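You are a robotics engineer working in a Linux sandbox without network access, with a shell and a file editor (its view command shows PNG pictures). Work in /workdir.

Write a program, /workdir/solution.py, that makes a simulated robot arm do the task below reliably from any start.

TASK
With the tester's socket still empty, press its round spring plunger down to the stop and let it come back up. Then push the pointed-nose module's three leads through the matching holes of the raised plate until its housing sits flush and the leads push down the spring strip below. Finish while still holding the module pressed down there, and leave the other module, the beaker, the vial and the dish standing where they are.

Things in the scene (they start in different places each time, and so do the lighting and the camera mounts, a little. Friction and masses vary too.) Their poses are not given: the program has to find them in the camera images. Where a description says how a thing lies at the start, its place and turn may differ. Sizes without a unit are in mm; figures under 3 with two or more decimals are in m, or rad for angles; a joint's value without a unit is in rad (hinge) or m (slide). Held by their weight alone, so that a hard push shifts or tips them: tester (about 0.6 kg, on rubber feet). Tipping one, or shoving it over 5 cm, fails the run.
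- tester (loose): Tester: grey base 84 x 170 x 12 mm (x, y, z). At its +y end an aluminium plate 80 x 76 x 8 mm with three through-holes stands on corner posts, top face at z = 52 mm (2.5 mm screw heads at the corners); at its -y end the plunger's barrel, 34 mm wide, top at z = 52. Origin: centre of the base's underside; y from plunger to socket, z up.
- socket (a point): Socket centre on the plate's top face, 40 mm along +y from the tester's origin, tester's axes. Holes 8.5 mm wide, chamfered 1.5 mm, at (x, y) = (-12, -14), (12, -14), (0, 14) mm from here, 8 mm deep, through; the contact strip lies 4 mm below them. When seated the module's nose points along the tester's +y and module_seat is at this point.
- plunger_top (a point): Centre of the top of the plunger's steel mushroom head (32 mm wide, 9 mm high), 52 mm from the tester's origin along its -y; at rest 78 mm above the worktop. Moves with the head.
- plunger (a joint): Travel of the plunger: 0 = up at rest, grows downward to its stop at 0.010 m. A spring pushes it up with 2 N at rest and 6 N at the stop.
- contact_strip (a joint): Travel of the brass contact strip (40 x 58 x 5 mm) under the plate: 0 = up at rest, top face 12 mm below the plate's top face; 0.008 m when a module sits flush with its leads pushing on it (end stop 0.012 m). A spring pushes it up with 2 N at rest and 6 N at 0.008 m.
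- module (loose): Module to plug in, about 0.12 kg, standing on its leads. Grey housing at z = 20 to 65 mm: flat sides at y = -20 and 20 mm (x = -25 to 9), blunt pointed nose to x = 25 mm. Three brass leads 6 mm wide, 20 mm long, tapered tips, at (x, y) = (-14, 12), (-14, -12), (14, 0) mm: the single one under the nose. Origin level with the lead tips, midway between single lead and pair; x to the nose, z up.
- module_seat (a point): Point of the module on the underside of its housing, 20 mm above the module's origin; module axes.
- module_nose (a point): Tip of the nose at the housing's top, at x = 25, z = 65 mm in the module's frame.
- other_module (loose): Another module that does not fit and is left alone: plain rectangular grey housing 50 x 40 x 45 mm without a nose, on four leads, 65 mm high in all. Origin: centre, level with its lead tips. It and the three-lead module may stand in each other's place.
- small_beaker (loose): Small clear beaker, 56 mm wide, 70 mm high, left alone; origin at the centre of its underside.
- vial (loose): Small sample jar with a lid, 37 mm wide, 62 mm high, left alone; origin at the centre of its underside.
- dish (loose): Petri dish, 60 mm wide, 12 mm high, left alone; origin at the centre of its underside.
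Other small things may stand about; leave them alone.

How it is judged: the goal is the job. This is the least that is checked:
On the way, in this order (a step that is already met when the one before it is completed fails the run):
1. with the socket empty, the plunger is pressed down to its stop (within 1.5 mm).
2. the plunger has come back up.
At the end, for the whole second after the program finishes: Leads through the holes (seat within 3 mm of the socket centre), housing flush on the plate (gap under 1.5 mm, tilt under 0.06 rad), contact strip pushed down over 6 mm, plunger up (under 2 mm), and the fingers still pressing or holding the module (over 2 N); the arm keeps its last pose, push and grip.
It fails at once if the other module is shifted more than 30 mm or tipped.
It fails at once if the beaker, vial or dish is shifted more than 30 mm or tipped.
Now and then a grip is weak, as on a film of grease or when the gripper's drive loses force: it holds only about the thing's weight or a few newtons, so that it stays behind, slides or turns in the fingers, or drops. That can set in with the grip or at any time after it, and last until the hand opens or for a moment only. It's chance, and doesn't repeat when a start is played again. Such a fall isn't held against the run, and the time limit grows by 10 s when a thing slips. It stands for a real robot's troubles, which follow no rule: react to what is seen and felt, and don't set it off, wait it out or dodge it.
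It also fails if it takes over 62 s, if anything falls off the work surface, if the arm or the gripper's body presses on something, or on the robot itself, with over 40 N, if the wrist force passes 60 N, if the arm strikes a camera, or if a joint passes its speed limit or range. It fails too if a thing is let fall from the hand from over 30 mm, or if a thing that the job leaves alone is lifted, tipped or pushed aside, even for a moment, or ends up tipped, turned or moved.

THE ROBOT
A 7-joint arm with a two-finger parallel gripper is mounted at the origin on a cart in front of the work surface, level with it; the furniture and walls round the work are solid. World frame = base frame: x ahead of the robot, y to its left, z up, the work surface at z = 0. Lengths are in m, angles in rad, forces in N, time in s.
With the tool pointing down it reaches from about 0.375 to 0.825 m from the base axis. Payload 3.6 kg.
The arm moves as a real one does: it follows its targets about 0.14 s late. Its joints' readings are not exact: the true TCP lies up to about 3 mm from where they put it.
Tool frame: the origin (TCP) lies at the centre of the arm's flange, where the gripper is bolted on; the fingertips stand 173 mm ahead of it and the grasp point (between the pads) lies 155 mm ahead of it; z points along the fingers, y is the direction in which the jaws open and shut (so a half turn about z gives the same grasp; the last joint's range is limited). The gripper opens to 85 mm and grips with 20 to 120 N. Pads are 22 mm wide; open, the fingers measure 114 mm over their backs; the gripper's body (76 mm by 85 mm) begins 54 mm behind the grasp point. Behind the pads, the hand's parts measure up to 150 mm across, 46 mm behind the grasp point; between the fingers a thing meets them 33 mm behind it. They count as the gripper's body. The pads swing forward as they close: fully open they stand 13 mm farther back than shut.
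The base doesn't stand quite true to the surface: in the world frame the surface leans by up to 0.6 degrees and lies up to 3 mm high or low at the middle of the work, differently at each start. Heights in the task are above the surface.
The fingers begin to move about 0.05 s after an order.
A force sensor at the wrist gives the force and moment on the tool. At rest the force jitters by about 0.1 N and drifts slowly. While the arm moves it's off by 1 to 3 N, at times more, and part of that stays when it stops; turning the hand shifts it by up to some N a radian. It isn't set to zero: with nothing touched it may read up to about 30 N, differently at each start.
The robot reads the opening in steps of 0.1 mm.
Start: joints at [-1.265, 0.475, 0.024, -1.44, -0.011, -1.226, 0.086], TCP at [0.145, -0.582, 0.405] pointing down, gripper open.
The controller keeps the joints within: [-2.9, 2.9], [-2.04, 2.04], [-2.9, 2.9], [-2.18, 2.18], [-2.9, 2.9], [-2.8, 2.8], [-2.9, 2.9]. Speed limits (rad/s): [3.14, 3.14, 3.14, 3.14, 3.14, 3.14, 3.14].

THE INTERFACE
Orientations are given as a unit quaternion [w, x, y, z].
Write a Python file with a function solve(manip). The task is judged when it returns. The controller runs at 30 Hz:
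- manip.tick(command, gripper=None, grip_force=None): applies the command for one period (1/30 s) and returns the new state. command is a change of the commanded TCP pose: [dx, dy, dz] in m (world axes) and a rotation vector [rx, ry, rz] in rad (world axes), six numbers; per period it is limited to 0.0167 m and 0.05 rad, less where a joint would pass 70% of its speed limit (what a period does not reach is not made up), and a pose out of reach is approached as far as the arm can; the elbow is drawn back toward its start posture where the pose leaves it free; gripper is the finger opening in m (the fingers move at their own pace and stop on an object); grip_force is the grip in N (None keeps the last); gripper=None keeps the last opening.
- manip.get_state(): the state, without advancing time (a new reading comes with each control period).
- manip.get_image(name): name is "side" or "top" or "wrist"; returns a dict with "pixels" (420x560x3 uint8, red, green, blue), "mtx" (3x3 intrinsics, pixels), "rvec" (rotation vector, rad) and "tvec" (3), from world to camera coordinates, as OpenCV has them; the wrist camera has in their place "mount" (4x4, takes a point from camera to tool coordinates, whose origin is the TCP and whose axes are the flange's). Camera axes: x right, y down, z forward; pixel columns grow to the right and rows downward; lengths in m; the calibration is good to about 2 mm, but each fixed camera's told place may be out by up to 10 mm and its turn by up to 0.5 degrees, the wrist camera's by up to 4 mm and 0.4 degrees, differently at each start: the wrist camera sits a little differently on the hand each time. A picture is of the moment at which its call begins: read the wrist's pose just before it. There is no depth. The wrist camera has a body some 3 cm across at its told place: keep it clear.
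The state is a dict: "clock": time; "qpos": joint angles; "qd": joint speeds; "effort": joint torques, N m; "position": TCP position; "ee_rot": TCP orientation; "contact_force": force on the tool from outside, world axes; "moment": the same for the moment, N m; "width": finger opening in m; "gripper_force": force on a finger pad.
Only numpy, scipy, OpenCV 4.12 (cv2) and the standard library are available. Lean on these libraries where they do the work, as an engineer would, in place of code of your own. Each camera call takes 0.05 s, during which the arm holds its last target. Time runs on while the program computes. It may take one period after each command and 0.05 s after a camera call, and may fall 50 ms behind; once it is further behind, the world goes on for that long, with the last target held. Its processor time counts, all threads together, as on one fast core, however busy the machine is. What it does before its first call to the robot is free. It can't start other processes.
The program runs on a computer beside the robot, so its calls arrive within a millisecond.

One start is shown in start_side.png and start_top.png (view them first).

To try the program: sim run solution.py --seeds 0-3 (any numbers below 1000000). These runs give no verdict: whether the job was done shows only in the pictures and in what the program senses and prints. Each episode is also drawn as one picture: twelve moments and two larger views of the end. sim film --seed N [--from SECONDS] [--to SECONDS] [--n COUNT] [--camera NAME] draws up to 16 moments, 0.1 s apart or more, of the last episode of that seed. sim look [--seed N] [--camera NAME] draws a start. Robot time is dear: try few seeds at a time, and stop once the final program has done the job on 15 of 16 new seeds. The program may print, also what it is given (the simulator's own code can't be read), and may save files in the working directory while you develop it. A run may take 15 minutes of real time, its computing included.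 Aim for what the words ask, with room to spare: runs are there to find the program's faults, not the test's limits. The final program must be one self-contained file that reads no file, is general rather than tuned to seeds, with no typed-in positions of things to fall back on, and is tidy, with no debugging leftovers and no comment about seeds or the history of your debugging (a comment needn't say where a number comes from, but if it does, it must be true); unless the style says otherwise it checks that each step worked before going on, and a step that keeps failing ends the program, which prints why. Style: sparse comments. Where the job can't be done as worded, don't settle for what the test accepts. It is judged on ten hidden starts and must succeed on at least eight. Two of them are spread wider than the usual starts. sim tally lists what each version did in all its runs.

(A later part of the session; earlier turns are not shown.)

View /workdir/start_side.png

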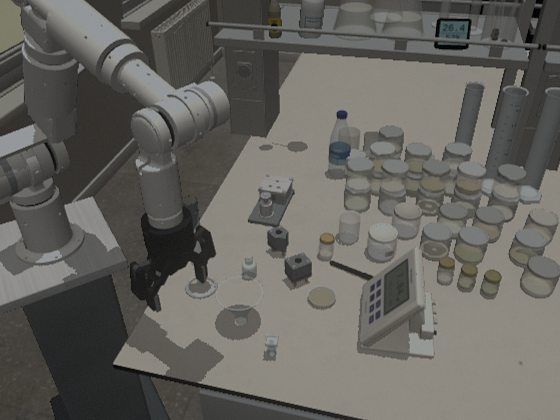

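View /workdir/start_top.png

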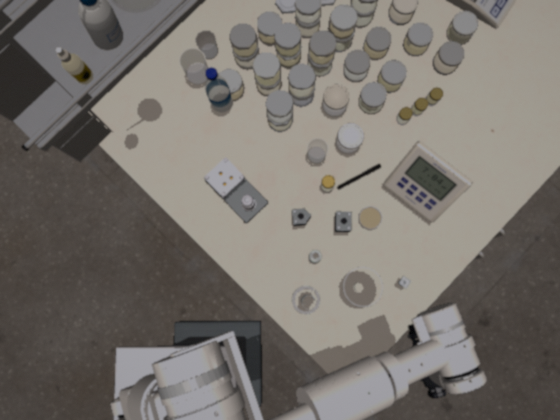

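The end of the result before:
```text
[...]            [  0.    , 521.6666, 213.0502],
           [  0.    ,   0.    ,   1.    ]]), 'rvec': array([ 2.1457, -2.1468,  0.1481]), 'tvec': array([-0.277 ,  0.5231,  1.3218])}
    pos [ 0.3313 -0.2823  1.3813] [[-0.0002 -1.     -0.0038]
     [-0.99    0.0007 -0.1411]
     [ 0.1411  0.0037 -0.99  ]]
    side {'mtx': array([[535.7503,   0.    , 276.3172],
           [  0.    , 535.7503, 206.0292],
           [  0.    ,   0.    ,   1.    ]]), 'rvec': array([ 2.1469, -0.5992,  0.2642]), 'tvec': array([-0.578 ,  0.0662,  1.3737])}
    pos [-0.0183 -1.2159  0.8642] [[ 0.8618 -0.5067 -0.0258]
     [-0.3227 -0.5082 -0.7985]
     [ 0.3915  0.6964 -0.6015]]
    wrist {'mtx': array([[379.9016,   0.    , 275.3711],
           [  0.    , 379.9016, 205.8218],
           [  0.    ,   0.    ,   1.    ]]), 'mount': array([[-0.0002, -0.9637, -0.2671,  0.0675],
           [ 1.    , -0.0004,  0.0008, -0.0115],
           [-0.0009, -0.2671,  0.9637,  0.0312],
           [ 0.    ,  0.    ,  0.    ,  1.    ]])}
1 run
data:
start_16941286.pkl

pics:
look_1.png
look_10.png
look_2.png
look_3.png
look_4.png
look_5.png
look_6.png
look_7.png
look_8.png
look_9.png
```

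```bash
cd /workdir; cat > p1.py <<'E'
import numpy as np, cv2, pickle, time
from scipy.spatial.transform import Rotation as Rot
def down(yaw):
    c,s=np.cos(yaw),np.sin(yaw); return np.array([[c,s,0],[s,-c,0],[0,0,-1.]])
def solve(m):
    np.set_printoptions(precision=4,suppress=True)
    s=m.get_state()
    out={n:m.get_image(n) for n in ('top','side')}; out['w']=[]
    cur=[s['position'].copy(),Rot.from_quat(s['ee_rot'],scalar_first=True)]
    def move(p,yaw,T,g=None):
        p0,r0=cur; rv=(Rot.from_matrix(down(yaw))*r0.inv()).as_rotvec(); dp=np.array(p)-p0
        n=int(T*30); u=np.linspace(0,1,n+1); u=np.diff(u**3*(10-15*u+6*u*u))
        for k in u: m.tick(np.r_[dp*k,rv*k],g)
        cur[:]=[np.array(p),Rot.from_matrix(down(yaw))]
        for i in range(15):
            s=m.tick(np.zeros(6))
            if i%3==2: print('  ',(s['position']-p)*1000,s['contact_force'])
        print(s['clock'],s['qpos'],(Rot.from_quat(s['ee_rot'],scalar_first=True)*cur[1].inv()).as_rotvec())
        s=m.get_state(); out['w'].append((s,m.get_image('wrist')))
    move([.53,-.3,.45],0,2.5)
    move([.60,-.195,.33],0,1.5)
    move([.64,-.195,.28],0,1.)
    move([.62,-.195,.30],0,1.,0.)
    move([.48,-.2,.30],0,1.5,.085)
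    move([.48,-.46,.30],0,1.5)
    move([.48,-.46,.30],1.57,2.5)
    move([.48,-.46,.30],2.3,1.5)
    pickle.dump(out,open('data/e0.pkl','wb'))
E
sim run p1.py --seeds 0; python3 -c "
import cv2,numpy as np,pickle
d=pickle.load(open('data/e0.pkl','rb'))
im=[w[1]['pixels'][...,::-1] for w in d['w']]+[d['side']['pixels'][...,::-1]]
cv2.imwrite('m.png',np.vstack([np.hstack(im[k:k+3]) for k in (0,3,6)]))"
```

View /workdir/m.png

```text
seed 0: ran (18.8 s)
  peaks (forces smoothed over 0.04 s; joint_speed as a share of its limit): {'wrist_N': 1.52, 'joint_speed': 0.34}
  printed:
       [-1.8101 -1.2243  3.8266] [  1.4495   9.706  -20.2757]
       [-2.3619 -2.1267  3.8379] [  1.6428   9.4299 -20.3703]
       [-2.6218 -2.4365  3.8416] [  1.4183   9.1258 -20.0603]
       [-2.2288 -1.8611  3.8286] [  1.2059   8.8468 -20.0128]
       [-1.6535 -0.9075  3.8241] [  1.6141   9.7519 -20.0249]
    3.1 [-0.6161  0.4279  0.2637 -1.3843 -0.1132 -1.3376 -0.3472] [-0.004  -0.0053 -0.0021]
       [-1.7265 -1.0439  3.9543] [  1.1689   9.0746 -19.7157]
       [-1.966  -0.8195  3.3391] [  1.2684   9.05   -20.1949]
       [-2.269  -0.6135  2.8609] [  1.3336   9.5693 -20.15  ]
       [-2.2215 -0.514   2.8946] [  1.0655   9.2836 -20.0492]
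       [-1.8151 -0.5194  3.2711] [  0.7863   9.2487 -20.3191]
    5.15 [-0.3371  0.5684  0.1474 -1.4771 -0.0919 -1.0973 -0.1691] [-0.0038 -0.0048 -0.0015]
       [-1.512  -0.6277  4.254 ] [  1.0877   9.2136 -20.133 ]
       [-1.2392 -0.7827  4.1781] [  1.2302   9.3017 -20.1376]
       [-1.1818 -0.6731  4.0956] [  1.3012   9.6204 -20.0036]
       [-1.1668 -0.6126  4.0157] [  1.2781   9.3403 -19.9401]
       [-1.1602 -0.5742  3.9471] [  1.3217   9.5194 -19.9581]
    6.7 [-0.2935  0.6918  0.1101 -1.3925 -0.084  -1.054  -0.1659] [-0.0044 -0.0069 -0.0012]
       [-1.0319 -0.4943  3.6988] [  1.3771   9.4731 -20.1595]
       [-1.1886 -0.4695  3.7364] [  1.5088   9.6199 -20.147 ]
       [-1.3144 -0.4382  3.7671] [  1.5208   9.7615 -20.3026]
       [-1.4381 -0.4124  3.7963] [  1.4187   9.6912 -19.9999]
       [-1.5538 -0.3848  3.8217] [  1.4562   9.3607 -19.8339]
    8.25 [-0.2813  0.642   0.0755 -1.4304 -0.0544 -1.0646 -0.1931] [-0.0038 -0.006  -0.0012]
       [-0.7063 -0.3902  3.89  ] [  1.0112   9.5783 -20.0467]
       [-1.2057 -0.8663  3.8084] [  1.3331   9.3298 -19.9985]
       [-1.5236 -1.332   3.85  ] [  1.2618   9.2031 -19.7982]
       [-1.642  -1.3135  3.8834] [  1.2556   9.3744 -19.8929]
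       [-1.6573 -1.0552  3.9217] [  1.3584   9.2185 -19.7322]
    10.3 [-0.2945  0.4353 -0.0198 -1.8012  0.0086 -0.8976 -0.3149] [-0.0039 -0.0067 -0.0025]
       [-2.8574 -1.3172  3.9241] [  1.8764   9.1712 -20.4018]
       [-1.7649 -0.8276  3.9654] [  1.1078   9.4143 -20.4098]
       [-0.8003 -0.0007  3.9581] [  1.5723   9.2959 -20.135 ]
       [0.2794 1.043  3.9289] [  1.2642   9.7552 -20.0259]
       [1.5361 2.2702 3.8988] [  1.3657   9.63   -20.1275]
    12.35 [-0.7085  0.6786  0.0289 -1.3645 -0.0189 -1.0906 -0.682 ] [-0.0041 -0.0072  0.005 ]
       [-3.2277 -1.4281  1.9671] [  3.0259   3.4529 -20.3206]
       [-2.1352 -0.2201  2.5481] [  3.3554   3.9365 -19.6679]
       [-0.6673  0.9822  3.3364] [  3.2323   3.1985 -19.9593]
       [0.7384 2.0638 3.9786] [  3.428    3.5331 -20.2161]
       [0.5917 1.611  4.5828] [  3.3664   3.4078 -19.9032]
    15.4 [-0.8486  0.6496  0.2532 -1.4135 -0.1606 -1.0997 -2.1448] [ 0.0075 -0.0052  0.0033]
       [-1.0475 -1.3179  3.0723] [  6.6861   3.0681 -19.7815]
       [-1.0384 -0.9226  3.4772] [  6.2381   3.2434 -19.831 ]
       [-0.8682 -0.5115  3.6977] [  6.1031   3.4083 -19.9242]
       [-0.8295 -0.3274  3.7972] [  6.6287   3.2508 -20.2149]
       [-1.0138 -0.4373  3.8331] [  6.3918   3.1711 -19.9728]
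    17.45 [-0.9124  0.6448  0.35   -1.4349 -0.2266 -1.1078 -2.8232] [ 0.0075  0.0014 -0.0011]
seed 0 drawn, picture: /workdir/pics/film_2_0.png
1 run
```

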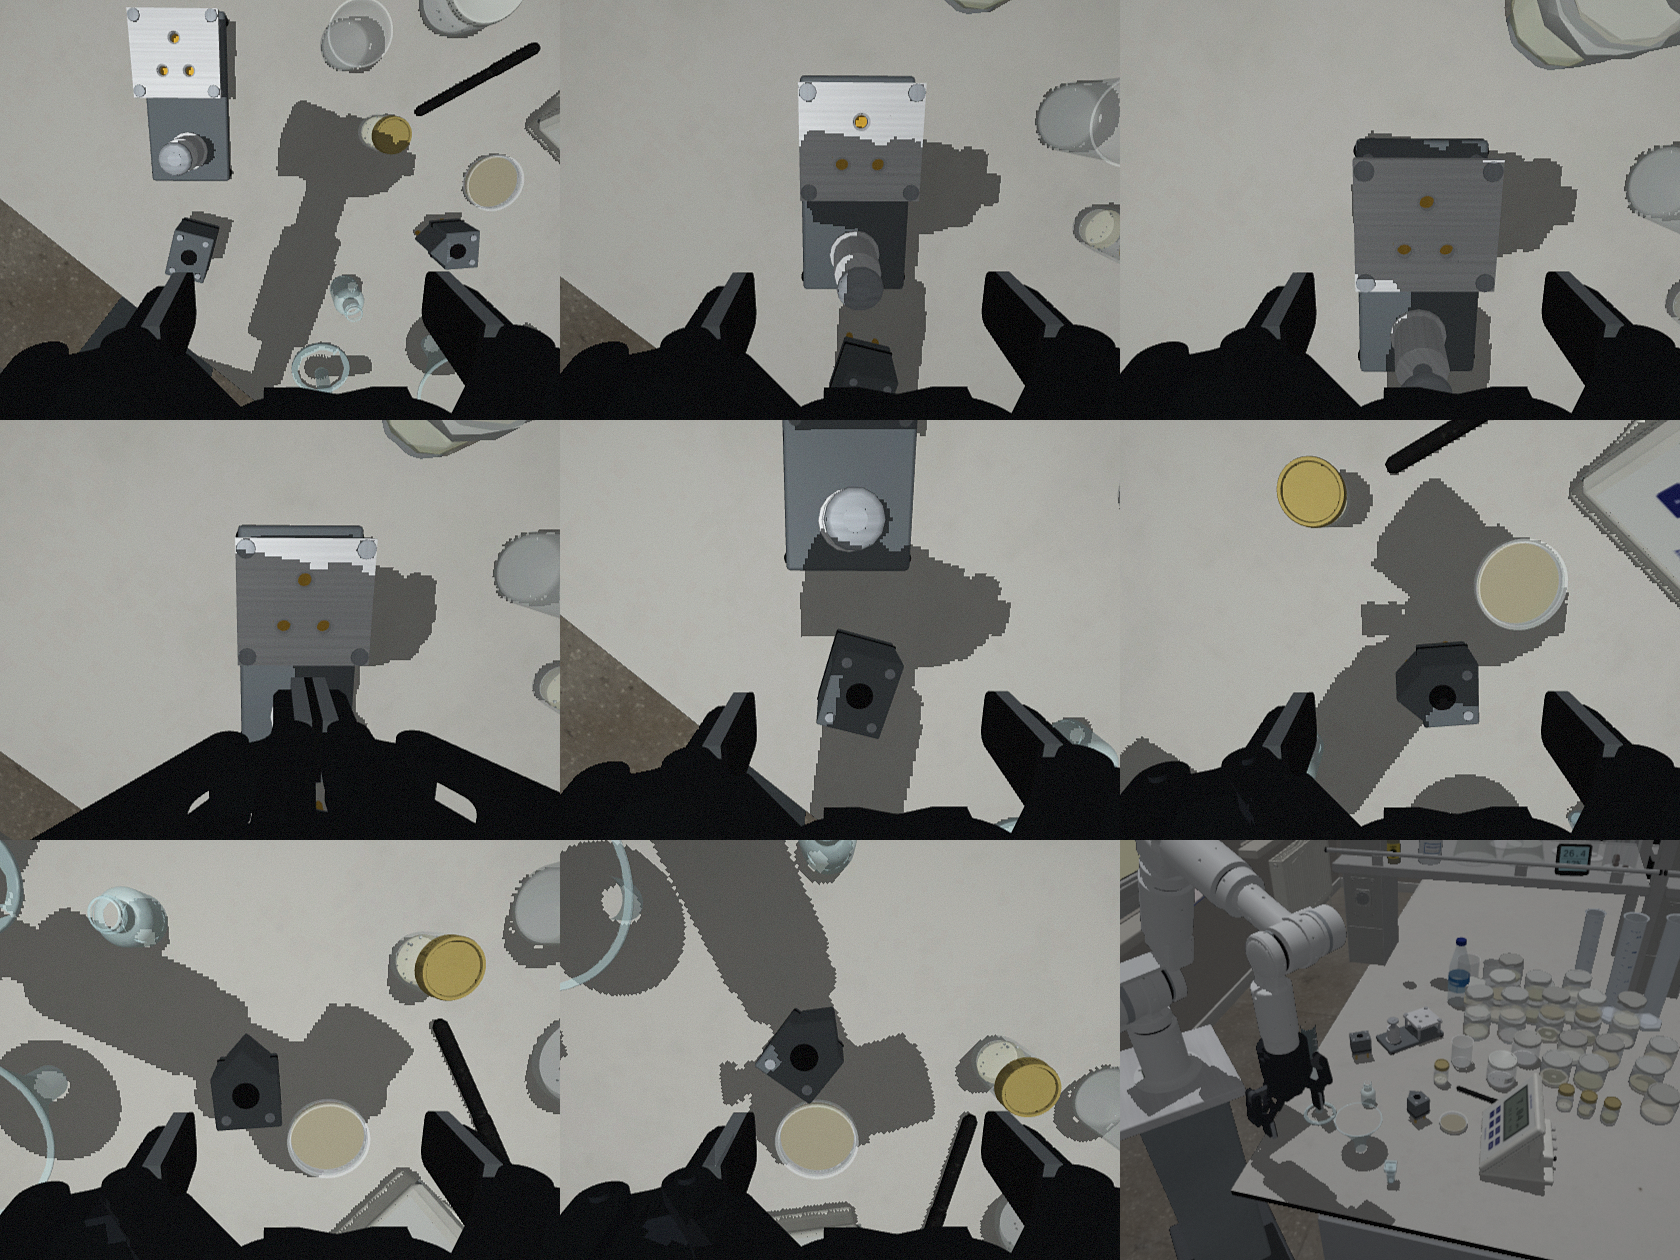

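```bash
cd /workdir; python3 -c "
import cv2,numpy as np,pickle
d=pickle.load(open('data/e0.pkl','rb'))
im=[w[1]['pixels'][...,::-1] for w in d['w']]
def c(i,x,y,r=70,g=.6): return (255*(cv2.resize(im[i][y-r:y+r,x-r:x+r],(560,560),interpolation=cv2.INTER_CUBIC)/255)**g).astype('u1')
t=d['top']['pixels'][...,::-1]; im.append(t)
cv2.imwrite('m.png',np.vstack([np.hstack([c(1,300,140),c(2,308,225,85),c(4,295,100)]),np.hstack([c(5,320,265),c(6,245,245),c(8,300,205,80,1)])]))"
```

View /workdir/m.png

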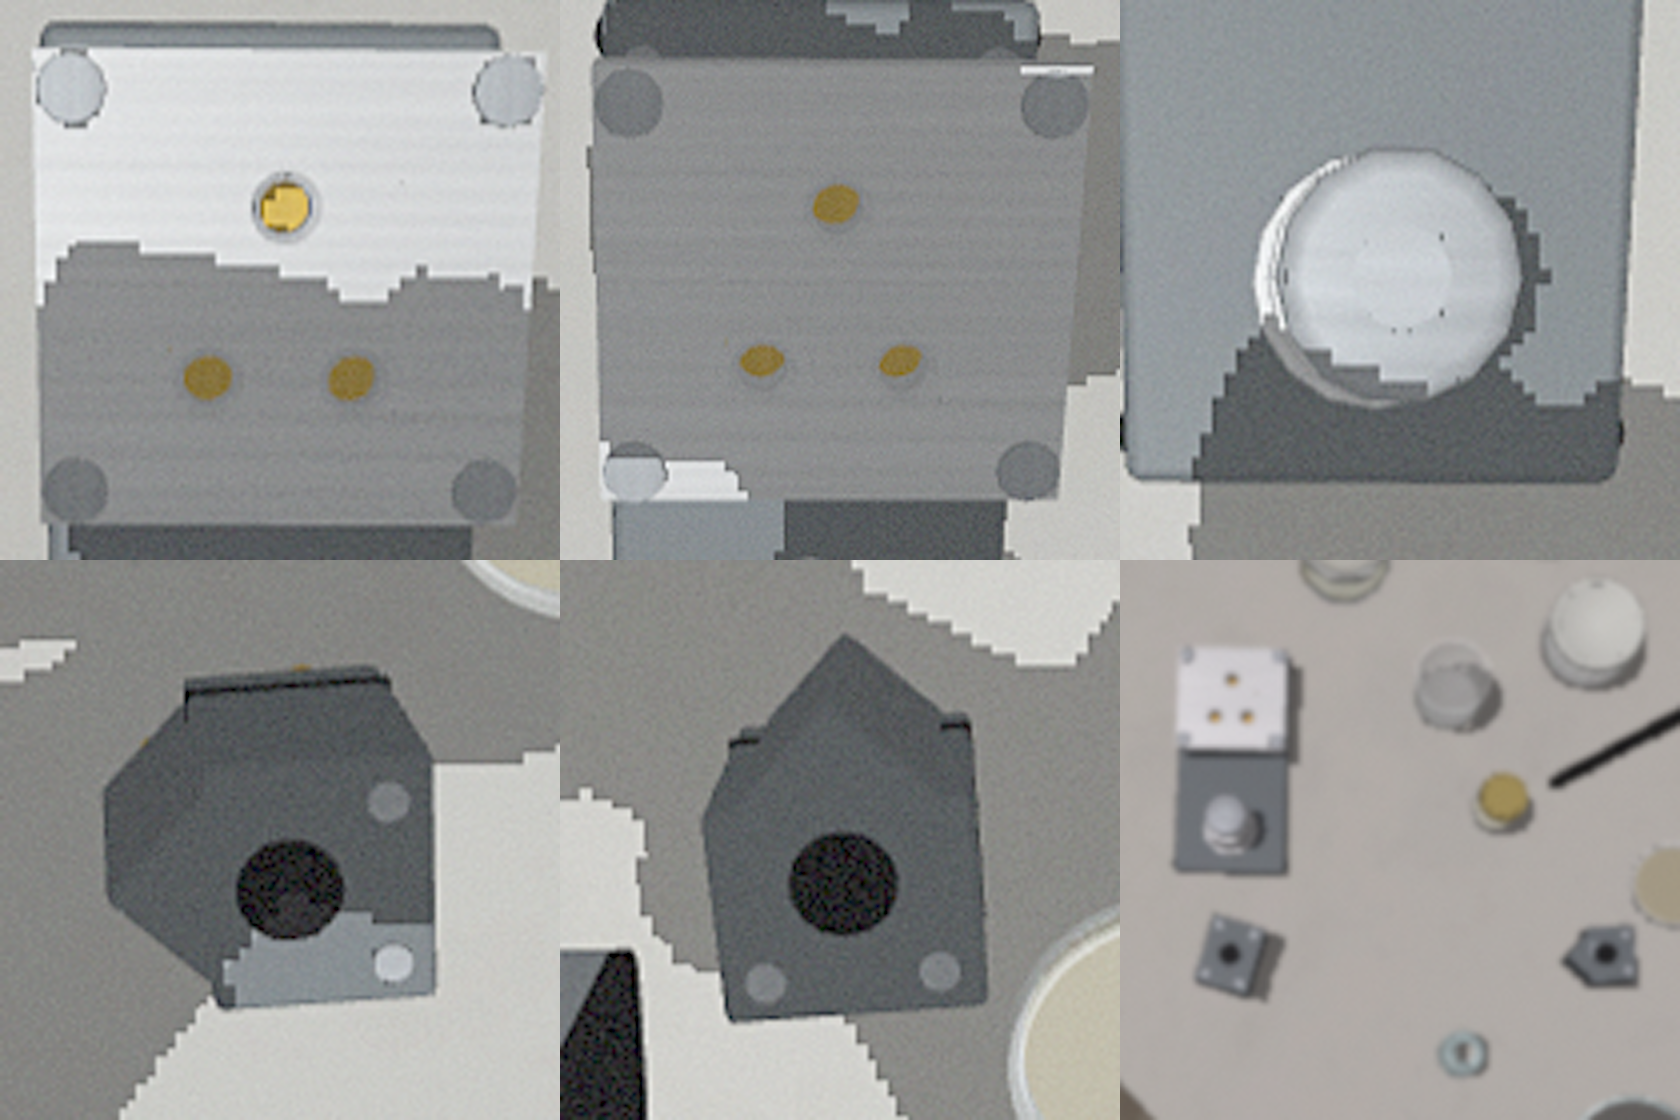

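```bash
cd /workdir; cat > t1.py <<'E'
import cv2,numpy as np,pickle
from scipy.spatial.transform import Rotation as Rot
d=pickle.load(open('data/e0.pkl','rb'))
w=d['w']
def zoom(im,x,y,r,pts=(),g=.5):
    o=(255*(cv2.resize(im[y-r:y+r,x-r:x+r,::-1],(560,560),interpolation=cv2.INTER_CUBIC)/255)**g).astype('u1')
    for p in pts: cv2.circle(o,tuple(int(v) for v in (np.array(p)-[x-r,y-r]+.5)*280/r),3,(0,0,255),-1)
    return o
def pj(im,P):
    c=(np.array(P)-im['mount'][:3,3])@im['mount'][:3,:3]; c=c@im['mtx'].T; return c[:,:2]/c[:,2:]
im=w[5][1]; print(w[5][0]['width'],w[3][0]['width'])
P=pj(im,[(x,y,.160) for x in(-.011,.011) for y in (-.0427,.0427)]); print(P)
P2=pj(im,[(x,0,.173) for x in(-.011,.011)])
def rect(k,c,z):
    s,im=w[k]; R=Rot.from_quat(s['ee_rot'],scalar_first=True).as_matrix()
    g=(np.arange(560)-280)*.00015; X,Y=np.meshgrid(g+c[0],-g+c[1])
    P=(np.stack([X,Y,X*0+z],-1).reshape(-1,3)-s['position'])@R
    uv=pj(im,P).reshape(560,560,2).astype('f4')
    return (255*(cv2.remap(im['pixels'][...,::-1],uv,None,cv2.INTER_CUBIC)/255)**.5).astype('u1')
cv2.imwrite('m.png',np.vstack([np.hstack([zoom(im['pixels'],175,310,55,P),zoom(im['pixels'],455,310,55,P),zoom(w[3][1]['pixels'],315,290,55,P2)]),np.hstack([rect(k,(.457,-.475),.065) for k in (5,6,7)])]))
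E
python3 t1.py
```

View /workdir/m.png

```text
0.08505 0.0
[[193.38340795 313.97277627]
 [416.9580946  313.83067086]
 [189.91033602 260.6764667 ]
 [422.92161957 260.55377518]]
```

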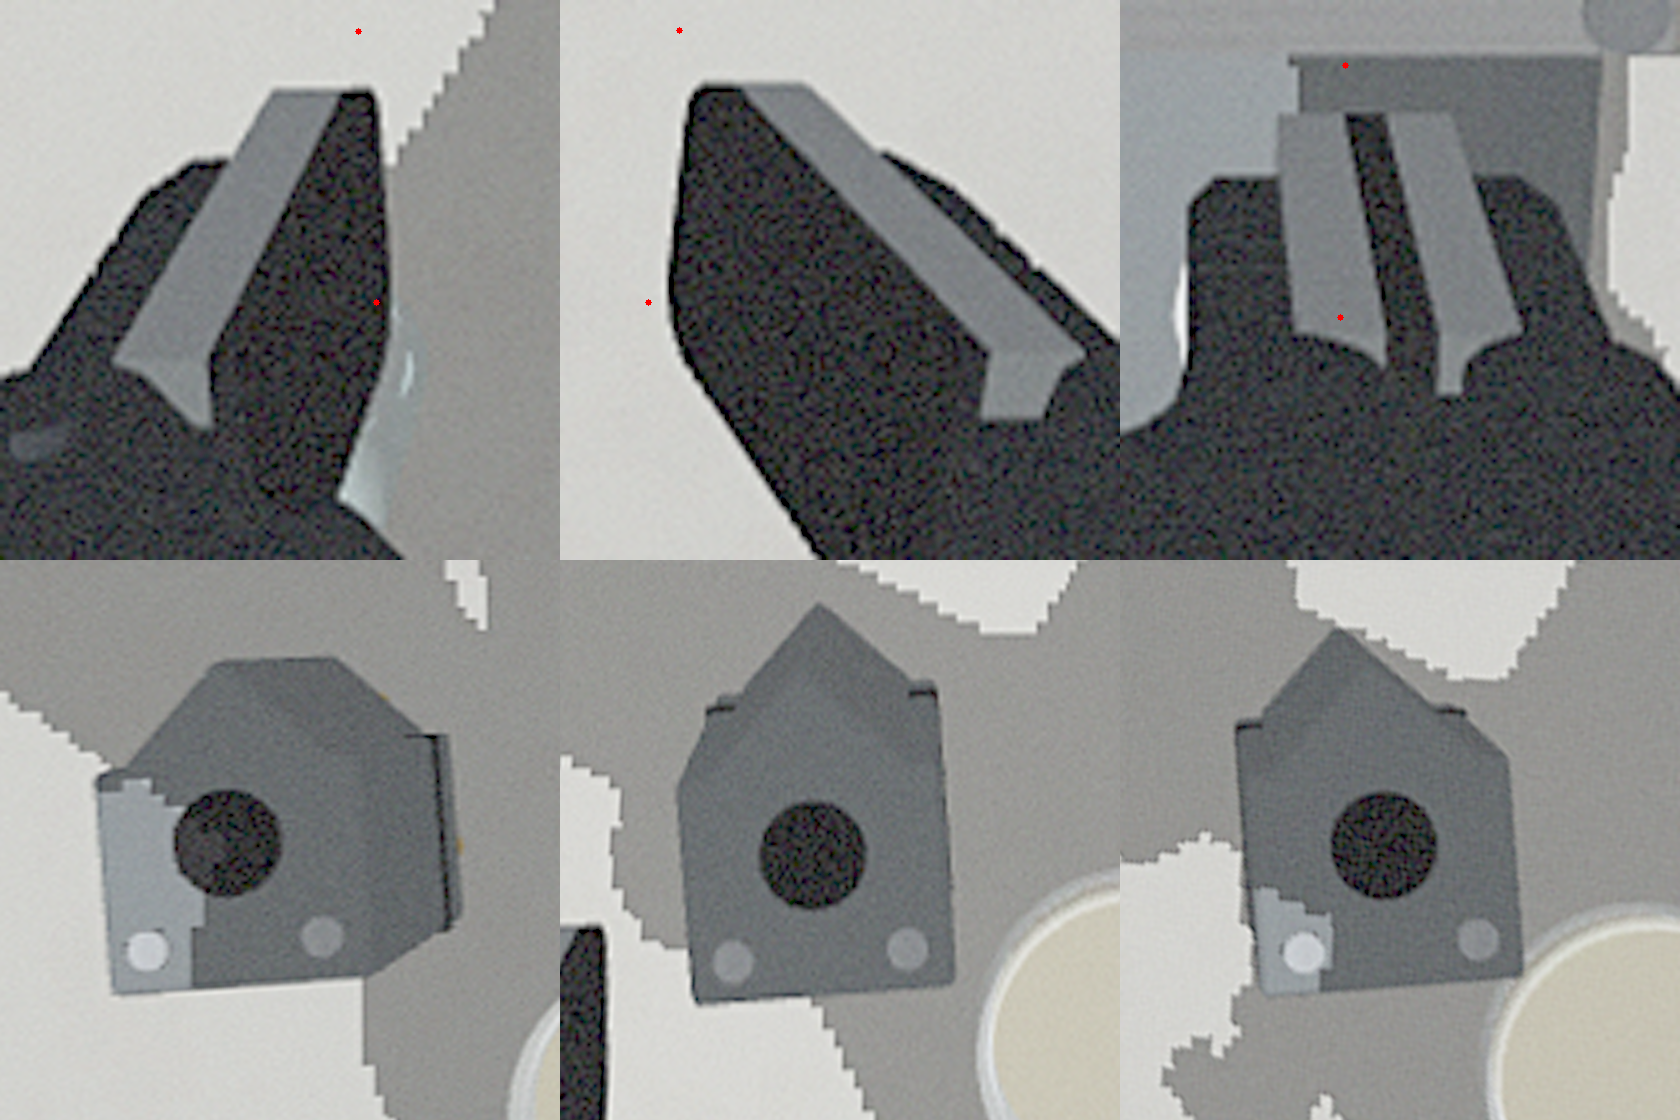

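```bash
cd /workdir; cat > p2.py <<'E'
import numpy as np, cv2, pickle, time
from scipy.spatial.transform import Rotation as Rot
def down(yaw):
    c,s=np.cos(yaw),np.sin(yaw); return np.array([[c,s,0],[s,-c,0],[0,0,-1.]])
def solve(m):
    np.set_printoptions(precision=4,suppress=True)
    s=m.get_state()
    out={n:m.get_image(n) for n in ('top','side')}; out['w']=[]; L=out['log']=[]
    cur=[np.array([.145,-.582,.405]),Rot.from_quat(s['ee_rot'],scalar_first=True)]
    def move(p,yaw,T,g=None,wait=45,f=None):
        p0,r0=cur; rv=(Rot.from_matrix(down(yaw))*r0.inv()).as_rotvec(); dp=np.array(p)-p0
        n=int(T*30); u=np.linspace(0,1,n+1); u=np.diff(u**3*(10-15*u+6*u*u)); c=0
        for k in np.r_[u,np.zeros(wait)]:
            c+=k; s=m.tick(np.r_[dp*k,rv*k],g,f); L.append((p0+dp*c,s))
        cur[:]=[np.array(p),Rot.from_matrix(down(yaw))]
        s=m.get_state(); out['w'].append((s,m.get_image('wrist')))
    move([.56,-.195,.30],0,2.5,0.)
    move([.565,-.195,.262],0,1.)
    move([.565,-.195,.242],0,2.5,wait=15)
    move([.565,-.195,.30],0,1.,wait=0)
    move([.457,-.505,.31],1.63,2.5,.085)
    move([.457,-.477,.27],1.63,1.,.065)
    move([.457,-.477,.206],1.63,1.5,wait=20)
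    move([.457,-.477,.206],1.63,.2,0.,wait=30,f=60)
    move([.457,-.477,.30],1.63,1.5,wait=20)
    move([.61,-.195,.29],0,2.5)
    move([.655,-.195,.275],0,1)
    pickle.dump(out,open('data/e1.pkl','wb'))
E
sim run p2.py --seeds 0; python3 -c "import matplotlib; print(matplotlib.__version__)"; python3 -c "
import cv2,numpy as np,pickle
np.set_printoptions(precision=1,suppress=True,linewidth=200)
d=pickle.load(open('data/e1.pkl','rb'))
for p,s in d['log'][::5]: print('%.2f'%s['clock'],p*1000,(s['position']-p)*1000,s['contact_force'],'%.4f %.1f'%(s['width'],s['gripper_force']))
im=[(255*(w[1]['pixels'][...,::-1]/255)**.7).astype('u1') for w in d['w']][2:]
cv2.imwrite('m.png',np.vstack([np.hstack(im[k:k+3]) for k in (0,3,6)]))"
```

View /workdir/m.png

```text
seed 0: ran (30.98 s)
  peaks (forces smoothed over 0.04 s; joint_speed as a share of its limit): {'wrist_N': 12.65, 'joint_speed': 0.47}
seed 0 drawn, picture: /workdir/pics/film_3_0.png
1 run
0.13 [ 145. -582.  405.] [ 1.6  0.4 -4.2] [  6.   11.6 -19.8] 0.0855 0.0
0.30 [ 146.9 -580.2  404.5] [-0.3 -1.4 -3.7] [  6.   11.8 -20. ] 0.0663 0.0
0.47 [ 155.4 -572.3  402.4] [-8.5 -7.8 -1.4] [  4.9  11.3 -20. ] 0.0413 0.0
0.63 [ 173.5 -555.4  397.8] [-15.5 -14.2   2.1] [  5.1  12.2 -20.4] 0.0149 0.0
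0.80 [ 202.1 -528.7  390.5] [-22.4 -21.4   5. ] [  4.6  11.9 -20.3] 0.0000 0.0
0.97 [ 240.5 -493.   380.8] [-29.6 -28.6   7.2] [  3.6  10.7 -20.8] 0.0000 0.0
1.13 [ 286.4 -450.1  369.2] [-35.4 -34.4   8.9] [  4.9  12.4 -20.2] 0.0000 0.0
1.30 [ 337.  -403.   356.4] [-38.9 -38.    9.9] [  2.3  11.3 -20.3] 0.0000 0.0
1.47 [ 388.6 -354.8  343.4] [-39.9 -38.8  10.5] [  3.5  11.4 -21. ] 0.0000 0.0
1.63 [ 437.7 -309.   330.9] [-37.3 -35.3  12.8] [  2.8  11.  -18.6] 0.0000 0.0
1.80 [ 480.9 -268.7  320. ] [-33.3 -27.8  10.3] [  1.3  11.5 -20.8] 0.0000 0.0
1.97 [ 515.6 -236.4  311.2] [-27.6 -21.    8.4] [  3.    9.6 -20.3] 0.0000 0.0
2.13 [ 540.  -213.6  305.1] [-19.4 -13.2   6.4] [  1.5  10.3 -19.6] 0.0000 0.0
2.30 [ 554.1 -200.5  301.5] [-10.9  -6.3   4.1] [  1.5  10.7 -19.6] 0.0000 0.0
2.47 [ 559.4 -195.5  300.1] [-3.7 -1.4  1.5] [  1.6  10.  -20.1] 0.0000 0.0
2.63 [ 560. -195.  300.] [-0.3 -0.3  0.1] [  1.3   9.6 -20. ] 0.0000 0.0
2.80 [ 560. -195.  300.] [ 0.2 -0.4 -0.2] [  1.5   9.3 -20.2] 0.0000 0.0
2.97 [ 560. -195.  300.] [ 0.3 -0.4 -0.3] [  1.2   9.5 -19.8] 0.0000 0.0
3.13 [ 560. -195.  300.] [ 0.3 -0.2 -0.3] [  1.3   9.5 -20.3] 0.0000 0.0
3.30 [ 560. -195.  300.] [ 0.3 -0.1 -0.3] [  1.4   9.4 -20.2] 0.0000 0.0
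3.47 [ 560. -195.  300.] [ 0.3 -0.1 -0.3] [  1.2   9.5 -20.3] 0.0000 0.0
3.63 [ 560. -195.  300.] [ 0.3 -0.1 -0.3] [  1.2   9.3 -20.3] 0.0000 0.0
3.80 [ 560. -195.  300.] [ 0.3 -0.1 -0.3] [  1.3   9.4 -20.2] 0.0000 0.0
3.97 [ 560. -195.  300.] [ 0.3 -0.1 -0.3] [  1.3   9.3 -20.2] 0.0000 0.0
4.18 [ 560. -195.  300.] [ 0.4 -0.1 -0.3] [  1.3   9.2 -20.3] 0.0000 0.0
4.35 [ 560.3 -195.   297.8] [ 0.2 -0.1  1.6] [  1.3   9.1 -20.1] 0.0000 0.0
4.52 [ 561.3 -195.   290.1] [-0.3 -0.2  5.9] [  1.2   9.4 -20.1] 0.0000 0.0
4.68 [ 562.8 -195.   278.6] [ 0.1 -0.4  9.6] [  0.8   8.6 -19.4] 0.0000 0.0
4.85 [ 564.2 -195.   268.2] [ 0.1 -0.3  8.4] [  1.4   8.8 -20.4] 0.0000 0.0
5.02 [ 564.9 -195.   262.7] [ 0.1 -0.2  4.2] [  1.4   9.1 -20.3] 0.0000 0.0
5.18 [ 565. -195.  262.] [ 0.4 -0.1  0.5] [  1.2   9.1 -20.3] 0.0000 0.0
5.35 [ 565. -195.  262.] [ 0.1 -0.  -0.5] [  1.3   9.6 -19.6] 0.0000 0.0
5.52 [ 565. -195.  262.] [-0.5  0.1 -1. ] [  1.    9.1 -19.8] 0.0000 0.0
5.68 [ 565. -195.  262.] [-0.6  0.2 -1.1] [  1.4   9.4 -19.7] 0.0000 0.0
5.85 [ 565. -195.  262.] [-0.1  0.  -0.7] [  1.3   9.3 -20.1] 0.0000 0.0
6.02 [ 565. -195.  262.] [ 0.2 -0.1 -0.5] [  1.2   9.6 -20.1] 0.0000 0.0
6.18 [ 565. -195.  262.] [ 0.3 -0.1 -0.4] [  1.2   9.4 -20. ] 0.0000 0.0
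6.35 [ 565. -195.  262.] [ 0.4 -0.1 -0.4] [  1.3   9.5 -20. ] 0.0000 0.0
6.52 [ 565. -195.  262.] [ 0.4 -0.1 -0.3] [  1.3   9.4 -20.2] 0.0000 0.0
6.73 [ 565. -195.  262.] [ 0.5 -0.1 -0.3] [  1.4   9.4 -19.9] 0.0000 0.0
6.90 [ 565.  -195.   261.9] [ 0.5 -0.1 -0.3] [  1.1   9.3 -19.9] 0.0000 0.0
7.07 [ 565.  -195.   261.5] [ 0.5 -0.1 -0. ] [  1.2   9.4 -20. ] 0.0000 0.0
7.23 [ 565.  -195.   260.6] [ 0.3 -0.1  0.4] [  1.4   9.7 -20.1] 0.0000 0.0
7.40 [ 565.  -195.   259.2] [ 0.3 -0.1  0.8] [  1.3   9.4 -19.8] 0.0000 0.0
7.57 [ 565.  -195.   257.4] [ 0.5 -0.2  1.3] [  1.5   9.5 -20.1] 0.0000 0.0
7.73 [ 565.  -195.   255.2] [ 0.9 -0.2  1.8] [  1.4   9.8 -20. ] 0.0000 0.0
7.90 [ 565.  -195.   252.7] [ 1.3 -0.4  2.3] [  1.3   9.8 -19.9] 0.0000 0.0
8.07 [ 565.  -195.   250.3] [ 1.3 -0.4  2.4] [  1.4   9.8 -18.2] -0.0000 0.9
8.23 [ 565.  -195.   247.9] [ 1.1 -0.3  2.1] [  1.5   9.5 -16.9] -0.0000 1.4
8.40 [ 565.  -195.   245.8] [ 1.1 -0.3  1.8] [  1.9   9.2 -16.1] -0.0000 1.9
8.57 [ 565.  -195.   244.1] [ 1.1 -0.2  1.5] [  3.7   9.1 -15.6] -0.0000 2.3
8.73 [ 565. -195.  243.] [ 1.  -0.2  1.1] [  5.2   8.6 -14.7] 0.0000 2.7
8.90 [ 565.  -195.   242.3] [ 1.  -0.2  0.7] [  5.3   8.4 -14.6] 0.0000 2.9
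9.07 [ 565. -195.  242.] [ 1.  -0.2  0.6] [  5.    8.7 -11.6] -0.0000 4.4
9.23 [ 565. -195.  242.] [ 1.  -0.2  0.6] [  5.2   8.8 -10.3] -0.0000 5.0
9.40 [ 565. -195.  242.] [ 0.9 -0.2  0.6] [ 6.1  8.5 -9.8] -0.0000 5.3
9.57 [ 565. -195.  242.] [ 0.9 -0.1  0.6] [ 6.6  8.4 -9.2] 0.0000 5.6
9.78 [ 565. -195.  242.] [ 0.8 -0.1  0.5] [ 7.3  8.1 -9. ] 0.0000 5.8
9.95 [ 565.  -195.   245.4] [ 0.7 -0.1 -2.8] [ 8.2  7.9 -9.3] 0.0000 5.5
10.12 [ 565.  -195.   257.2] [ -0.2   0.2 -13.6] [  6.5   8.3 -15.7] 0.0000 2.8
10.28 [ 565.  -195.   274.6] [ -1.3   0.4 -18.9] [  0.9   9.2 -20.6] 0.0000 0.0
10.45 [ 565.  -195.   290.5] [ -0.8   0.1 -15.4] [  1.1  10.  -20.3] 0.0000 0.0
10.62 [ 565.  -195.   298.9] [-0.1 -0.1 -7.8] [  1.5   8.9 -19.6] 0.0000 0.0
10.83 [ 565. -195.  300.] [ 0.2 -0.1 -1.2] [  1.    9.2 -19.9] 0.0000 0.0
11.00 [ 564.5 -196.4  300. ] [ 0.7  1.3 -0.7] [  1.4   9.4 -20.3] 0.0208 0.0
11.17 [ 562.3 -202.8  300.3] [ 2.2  5.6 -0.5] [  0.4   9.7 -20.2] 0.0458 0.0
11.33 [ 557.6 -216.3  300.7] [ 4.7 11.1 -0.2] [  0.6   9.3 -20.2] 0.0699 0.0
11.50 [ 550.1 -237.7  301.4] [ 7.4 17.   0.1] [  1.1   9.  -21.7] 0.0849 0.0
11.67 [ 540.2 -266.3  302.3] [ 9.5 22.8 -0.1] [  1.    7.7 -19.4] 0.0851 0.0
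11.83 [ 528.2 -300.6  303.4] [10.  27.7 -1.1] [  0.    7.2 -20.3] 0.0851 0.0
12.00 [ 515.  -338.4  304.6] [10.8 30.5  1.4] [  1.3   6.1 -20.7] 0.0851 0.0
12.17 [ 501.6 -377.   305.9] [11.  31.2  2.5] [  1.1   5.7 -21.1] 0.0851 0.0
12.33 [ 488.8 -413.7  307.1] [10.5 29.7  2.7] [  1.8   5.8 -19.2] 0.0851 0.0
12.50 [ 477.6 -445.9  308.1] [ 8.9 25.9  2.8] [  1.7   5.8 -20.3] 0.0851 0.0
12.67 [ 468.6 -471.8  308.9] [ 4.4 18.3  3. ] [  1.6   3.6 -20.3] 0.0851 0.0
12.83 [ 462.2 -490.1  309.5] [-0.5 10.1  3.2] [  2.3   3.8 -19.4] 0.0851 0.0
13.00 [ 458.5 -500.6  309.9] [-2.7  4.1  3.4] [  3.4   2.8 -19.9] 0.0851 0.0
13.17 [ 457.2 -504.6  310. ] [-3.8 -0.4  3.7] [  3.2   3.5 -19.5] 0.0851 0.0
13.33 [ 457. -505.  310.] [-3.5 -2.7  2.1] [  3.1   3.2 -20.1] 0.0851 0.0
13.50 [ 457. -505.  310.] [-1.3 -1.4  0.6] [  3.3   3.7 -20.1] 0.0851 0.0
13.67 [ 457. -505.  310.] [ 1.1  0.6 -0.1] [  3.8   3.4 -20.1] 0.0851 0.0
13.83 [ 457. -505.  310.] [ 3.8  3.1 -0.3] [  2.7   3.2 -20. ] 0.0851 0.0
14.00 [ 457. -505.  310.] [ 3.   1.7 -0.3] [  3.5   3.8 -19.5] 0.0851 0.0
14.17 [ 457. -505.  310.] [ 0.9  0.  -0.4] [  3.5   3.8 -19.8] 0.0851 0.0
14.33 [ 457. -505.  310.] [ 0.4 -0.2 -0.3] [  3.6   3.6 -20. ] 0.0851 0.0
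14.50 [ 457. -505.  310.] [ 0.7  0.1 -0.3] [  3.6   3.7 -19.9] 0.0851 0.0
14.67 [ 457. -505.  310.] [ 0.7  0.1 -0.3] [  3.6   3.3 -19.9] 0.0851 0.0
14.88 [ 457. -505.  310.] [ 0.5 -0.1 -0.3] [  3.4   3.4 -20.2] 0.0851 0.0
15.05 [ 457.  -503.4  307.7] [ 0.3 -1.5  1.7] [  3.6   3.2 -19.9] 0.0662 0.0
15.22 [ 457.  -497.7  299.5] [ 1.1 -5.8  7.7] [  3.9   3.2 -19.9] 0.0649 0.0
15.38 [ 457.  -489.3  287.5] [ 0.2 -7.9  9.6] [  3.5   2.8 -19.9] 0.0649 0.0
15.55 [ 457.  -481.6  276.5] [ 0.1 -6.8  8.3] [  3.5   2.7 -20.5] 0.0649 0.0
15.72 [ 457.  -477.5  270.8] [ 1.7 -2.2  4.2] [  4.6   4.3 -19.7] 0.0649 0.0
15.88 [ 457. -477.  270.] [ 1.  -0.2  0.6] [  3.8   3.6 -20.3] 0.0649 0.0
16.05 [ 457. -477.  270.] [ 0.5 -0.  -0.2] [  3.4   3.5 -20.1] 0.0649 0.0
16.22 [ 457. -477.  270.] [ 0.1  0.1 -0.6] [  3.5   3.5 -19.9] 0.0649 0.0
16.38 [ 457. -477.  270.] [-0.2  0.4 -1.1] [  3.3   3.4 -19.8] 0.0649 0.0
16.55 [ 457. -477.  270.] [-0.3  0.5 -1.3] [  3.4   3.9 -20.1] 0.0649 0.0
16.72 [ 457. -477.  270.] [ 0.1  0.2 -0.7] [  3.5   3.9 -19.9] 0.0649 0.0
16.88 [ 457. -477.  270.] [ 0.3 -0.  -0.5] [  3.8   3.5 -20. ] 0.0649 0.0
17.05 [ 457. -477.  270.] [ 0.4 -0.1 -0.4] [  3.7   3.3 -20.1] 0.0649 0.0
17.22 [ 457. -477.  270.] [ 0.4 -0.1 -0.4] [  3.7   3.5 -20.2] 0.0649 0.0
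17.43 [ 457. -477.  270.] [ 0.5 -0.1 -0.3] [  3.7   3.4 -20.2] 0.0649 0.0
17.60 [ 457.  -477.   268.8] [ 0.4 -0.1  0.7] [  3.6   3.3 -20.4] 0.0649 0.0
17.77 [ 457.  -477.   263.7] [ 0.5 -0.2  4. ] [  3.1   3.6 -20.1] 0.0649 0.0
17.93 [ 457.  -477.   254.4] [ 1.4 -1.1  8.4] [  3.8   3.7 -19.2] 0.0649 0.0
18.10 [ 457. -477.  242.] [ 0.9 -0.6  9.9] [  3.2   3.2 -19.9] 0.0649 0.0
18.27 [ 457.  -477.   228.8] [ 0.6 -0.3 10.1] [  3.6   3.3 -20.3] 0.0649 0.0
18.43 [ 457.  -477.   217.4] [ 0.5 -0.2  8.6] [  3.1   3.6 -19.7] 0.0649 0.0
18.60 [ 457.  -477.   209.7] [ 0.4 -0.1  5.7] [  3.    3.9 -20. ] 0.0649 0.0
18.77 [ 457.  -477.   206.4] [ 0.4 -0.1  2.4] [  3.4   3.4 -20.1] 0.0649 0.0
18.93 [ 457. -477.  206.] [ 0.4 -0.1  0.2] [  3.9   3.4 -20.3] 0.0649 0.0
19.10 [ 457. -477.  206.] [ 0.4 -0.1 -0.3] [  4.    3.3 -20. ] 0.0649 0.0
19.27 [ 457. -477.  206.] [ 0.3  0.  -0.4] [  3.7   3.4 -20.1] 0.0649 0.0
19.43 [ 457. -477.  206.] [ 0.2  0.1 -0.6] [  3.7   3.5 -19.9] 0.0649 0.0
19.65 [ 457. -477.  206.] [ 0.   0.3 -0.8] [  3.8   3.5 -20. ] 0.0649 0.0
19.82 [ 457. -477.  206.] [-0.4  0.6 -0.8] [  2.9   2.6 -19.5] 0.0444 0.1
19.98 [ 457. -477.  206.] [-0.4  0.4 -0.6] [  2.9   3.5 -19.4] 0.0393 62.9
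20.15 [ 457. -477.  206.] [ 0.1  0.2 -0.6] [  3.6   3.5 -19.3] 0.0393 62.9
20.32 [ 457. -477.  206.] [ 0.3  0.1 -0.6] [  3.6   3.5 -20.1] 0.0393 62.9
20.48 [ 457. -477.  206.] [ 0.3  0.  -0.5] [  3.6   3.6 -20.7] 0.0393 62.9
20.65 [ 457. -477.  206.] [ 0.4 -0.  -0.5] [  3.8   3.6 -21.1] 0.0393 62.8
20.82 [ 457. -477.  206.] [ 0.4 -0.1 -0.4] [  3.8   3.5 -21.2] 0.0393 62.8
21.03 [ 457.  -477.   207.1] [ 0.4 -0.1 -1.4] [  3.7   3.6 -21.2] 0.0393 62.8
21.20 [ 457.  -477.   213.2] [ 0.5 -0.2 -7. ] [  3.7   3.5 -20.9] 0.0393 62.8
21.37 [ 457.  -477.   225.7] [  0.3   0.  -13.4] [  3.5   3.6 -21.2] 0.0393 62.8
21.53 [ 457.  -477.   243.3] [  0.4  -0.2 -15.3] [  2.8   3.9 -21.1] 0.0393 62.8
21.70 [ 457.  -477.   262.7] [  0.3  -0.3 -15.7] [  3.2   3.1 -21.2] 0.0393 62.8
21.87 [ 457.  -477.   280.3] [  0.6  -0.  -13.9] [  4.    3.5 -20.1] 0.0393 62.8
22.03 [ 457.  -477.   292.8] [  1.    0.4 -10. ] [  3.4   3.8 -20.5] 0.0393 62.8
22.20 [ 457.  -477.   298.9] [ 0.7  0.1 -5.1] [  3.6   3.6 -21.3] 0.0393 62.8
22.37 [ 457. -477.  300.] [ 0.4 -0.1 -1.4] [  3.7   4.2 -20.9] 0.0393 62.8
22.53 [ 457. -477.  300.] [ 0.4 -0.1 -0.6] [  3.8   3.7 -21.2] 0.0393 62.8
22.70 [ 457. -477.  300.] [ 0.4 -0.1 -0.5] [  3.7   3.7 -21.3] 0.0393 62.8
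22.87 [ 457. -477.  300.] [ 0.5 -0.1 -0.4] [  4.1   3.8 -21.2] 0.0393 62.8
23.03 [ 457. -477.  300.] [ 0.5 -0.1 -0.4] [  3.6   3.6 -21.2] 0.0393 62.8
23.25 [ 457.4 -476.2  300. ] [ 0.1 -0.8 -0.4] [  3.8   3.7 -21.2] 0.0393 62.8
23.42 [ 459.9 -471.6  299.8] [-2.8 -5.5  0.2] [  3.5   3.7 -21.1] 0.0393 62.8
23.58 [ 465.9 -460.7  299.4] [ -7.4 -13.8   1.5] [  3.3   2.5 -21.1] 0.0393 62.8
23.75 [ 475.6 -442.6  298.8] [ -9.1 -18.2   1.6] [  2.3   3.9 -20.9] 0.0393 62.8
23.92 [ 489.1 -417.8  297.9] [-11.7 -23.6   1.8] [  3.1   2.7 -21.7] 0.0393 62.7
24.08 [ 505.6 -387.5  296.8] [-13.7 -28.    1.9] [  1.7   4.7 -21.6] 0.0393 62.7
24.25 [ 524.  -353.6  295.6] [-14.8 -30.8   2.1] [  2.6   5.2 -20.8] 0.0393 62.6
24.42 [ 543.  -318.4  294.4] [-15.2 -31.6   3.4] [  1.3   5.4 -20.6] 0.0393 62.6
24.58 [ 561.4 -284.5  293.2] [-14.6 -29.4   5.7] [  0.9   6.4 -19.8] 0.0393 62.6
24.75 [ 577.9 -254.2  292.1] [-12.3 -22.    4.2] [  0.6   8.1 -21.8] 0.0393 62.6
24.92 [ 591.4 -229.4  291.2] [-10.2 -18.2   4.2] [  1.3   8.5 -21.6] 0.0393 62.6
25.08 [ 601.1 -211.3  290.6] [ -7.4 -12.7   3.9] [  1.3   9.3 -22.2] 0.0393 62.6
25.25 [ 607.1 -200.4  290.2] [-4.4 -7.   3.7] [  2.1   7.9 -20.9] 0.0393 62.6
25.42 [ 609.6 -195.8  290. ] [-2.3 -2.8  3.8] [  1.3   9.9 -21.2] 0.0393 62.6
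25.58 [ 610. -195.  290.] [-0.2  0.5  2.7] [  1.9   9.2 -21.6] 0.0393 62.6
25.75 [ 610. -195.  290.] [1.2 1.2 1.3] [  1.    9.4 -20.6] 0.0393 62.6
25.92 [ 610. -195.  290.] [ 1.5  0.2 -0.7] [  1.3   9.5 -21.3] 0.0393 62.6
26.08 [ 610. -195.  290.] [ 0.9 -0.1 -2.5] [  1.    9.5 -20.9] 0.0393 62.6
26.25 [ 610. -195.  290.] [ 0.6 -0.2 -1.4] [  1.3   9.4 -21. ] 0.0393 62.6
26.42 [ 610. -195.  290.] [ 0.5 -0.2 -0.7] [  1.3   9.2 -21.2] 0.0393 62.6
26.58 [ 610. -195.  290.] [ 0.4 -0.2 -0.4] [  0.9   9.4 -21.2] 0.0393 62.6
26.75 [ 610. -195.  290.] [ 0.4 -0.1 -0.3] [  1.1   9.3 -21.2] 0.0393 62.6
26.92 [ 610. -195.  290.] [ 0.4 -0.1 -0.3] [  1.1   9.2 -21.3] 0.0393 62.6
27.08 [ 610. -195.  290.] [ 0.4 -0.1 -0.3] [  1.    9.1 -21.3] 0.0393 62.6
27.30 [ 611.6 -195.   289.5] [-1.  -0.1  0.2] [  1.3   9.2 -21.4] 0.0393 62.6
27.47 [ 619.4 -195.   286.9] [-7.2  0.1  2.7] [  0.3   9.9 -20.8] 0.0393 62.6
27.63 [ 632.5 -195.   282.5] [-10.4   0.    5. ] [  0.7   9.7 -20.5] 0.0393 62.6
27.80 [ 645.6 -195.   278.1] [-10.   -0.    3.7] [  1.5  10.  -21. ] 0.0393 62.6
27.97 [ 653.4 -195.   275.5] [-5.9 -0.   1.7] [  1.3   9.  -21.5] 0.0393 62.6
28.13 [ 655. -195.  275.] [-1.1 -0.1  0. ] [  1.4   9.8 -21.1] 0.0393 62.6
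28.30 [ 655. -195.  275.] [ 0.3 -0.2 -0.3] [  1.2   9.7 -21. ] 0.0393 62.6
28.47 [ 655. -195.  275.] [ 0.7 -0.2 -0.6] [  1.3   9.5 -21.1] 0.0393 62.6
28.63 [ 655. -195.  275.] [ 1.2 -0.3 -0.9] [  1.4   9.5 -21.2] 0.0393 62.6
28.80 [ 655. -195.  275.] [ 1.3 -0.3 -1.4] [  1.5   9.4 -21. ] 0.0393 62.6
28.97 [ 655. -195.  275.] [ 0.7 -0.2 -1.8] [  1.5   9.6 -21. ] 0.0393 62.6
29.13 [ 655. -195.  275.] [ 0.5 -0.1 -0.9] [  1.2   9.3 -21. ] 0.0393 62.6
29.30 [ 655. -195.  275.] [ 0.4 -0.1 -0.5] [  1.3   9.4 -21.3] 0.0393 62.6
29.47 [ 655. -195.  275.] [ 0.4 -0.1 -0.4] [  1.2   9.5 -20.9] 0.0393 62.6
29.63 [ 655. -195.  275.] [ 0.4 -0.1 -0.3] [  1.1   9.3 -21.3] 0.0393 62.6
Traceback (most recent call last):
  File "<string>", line 1, in <module>
    import matplotlib; print(matplotlib.__version__)
    ^^^^^^^^^^^^^^^^^
ModuleNotFoundError: No module named 'matplotlib'
```

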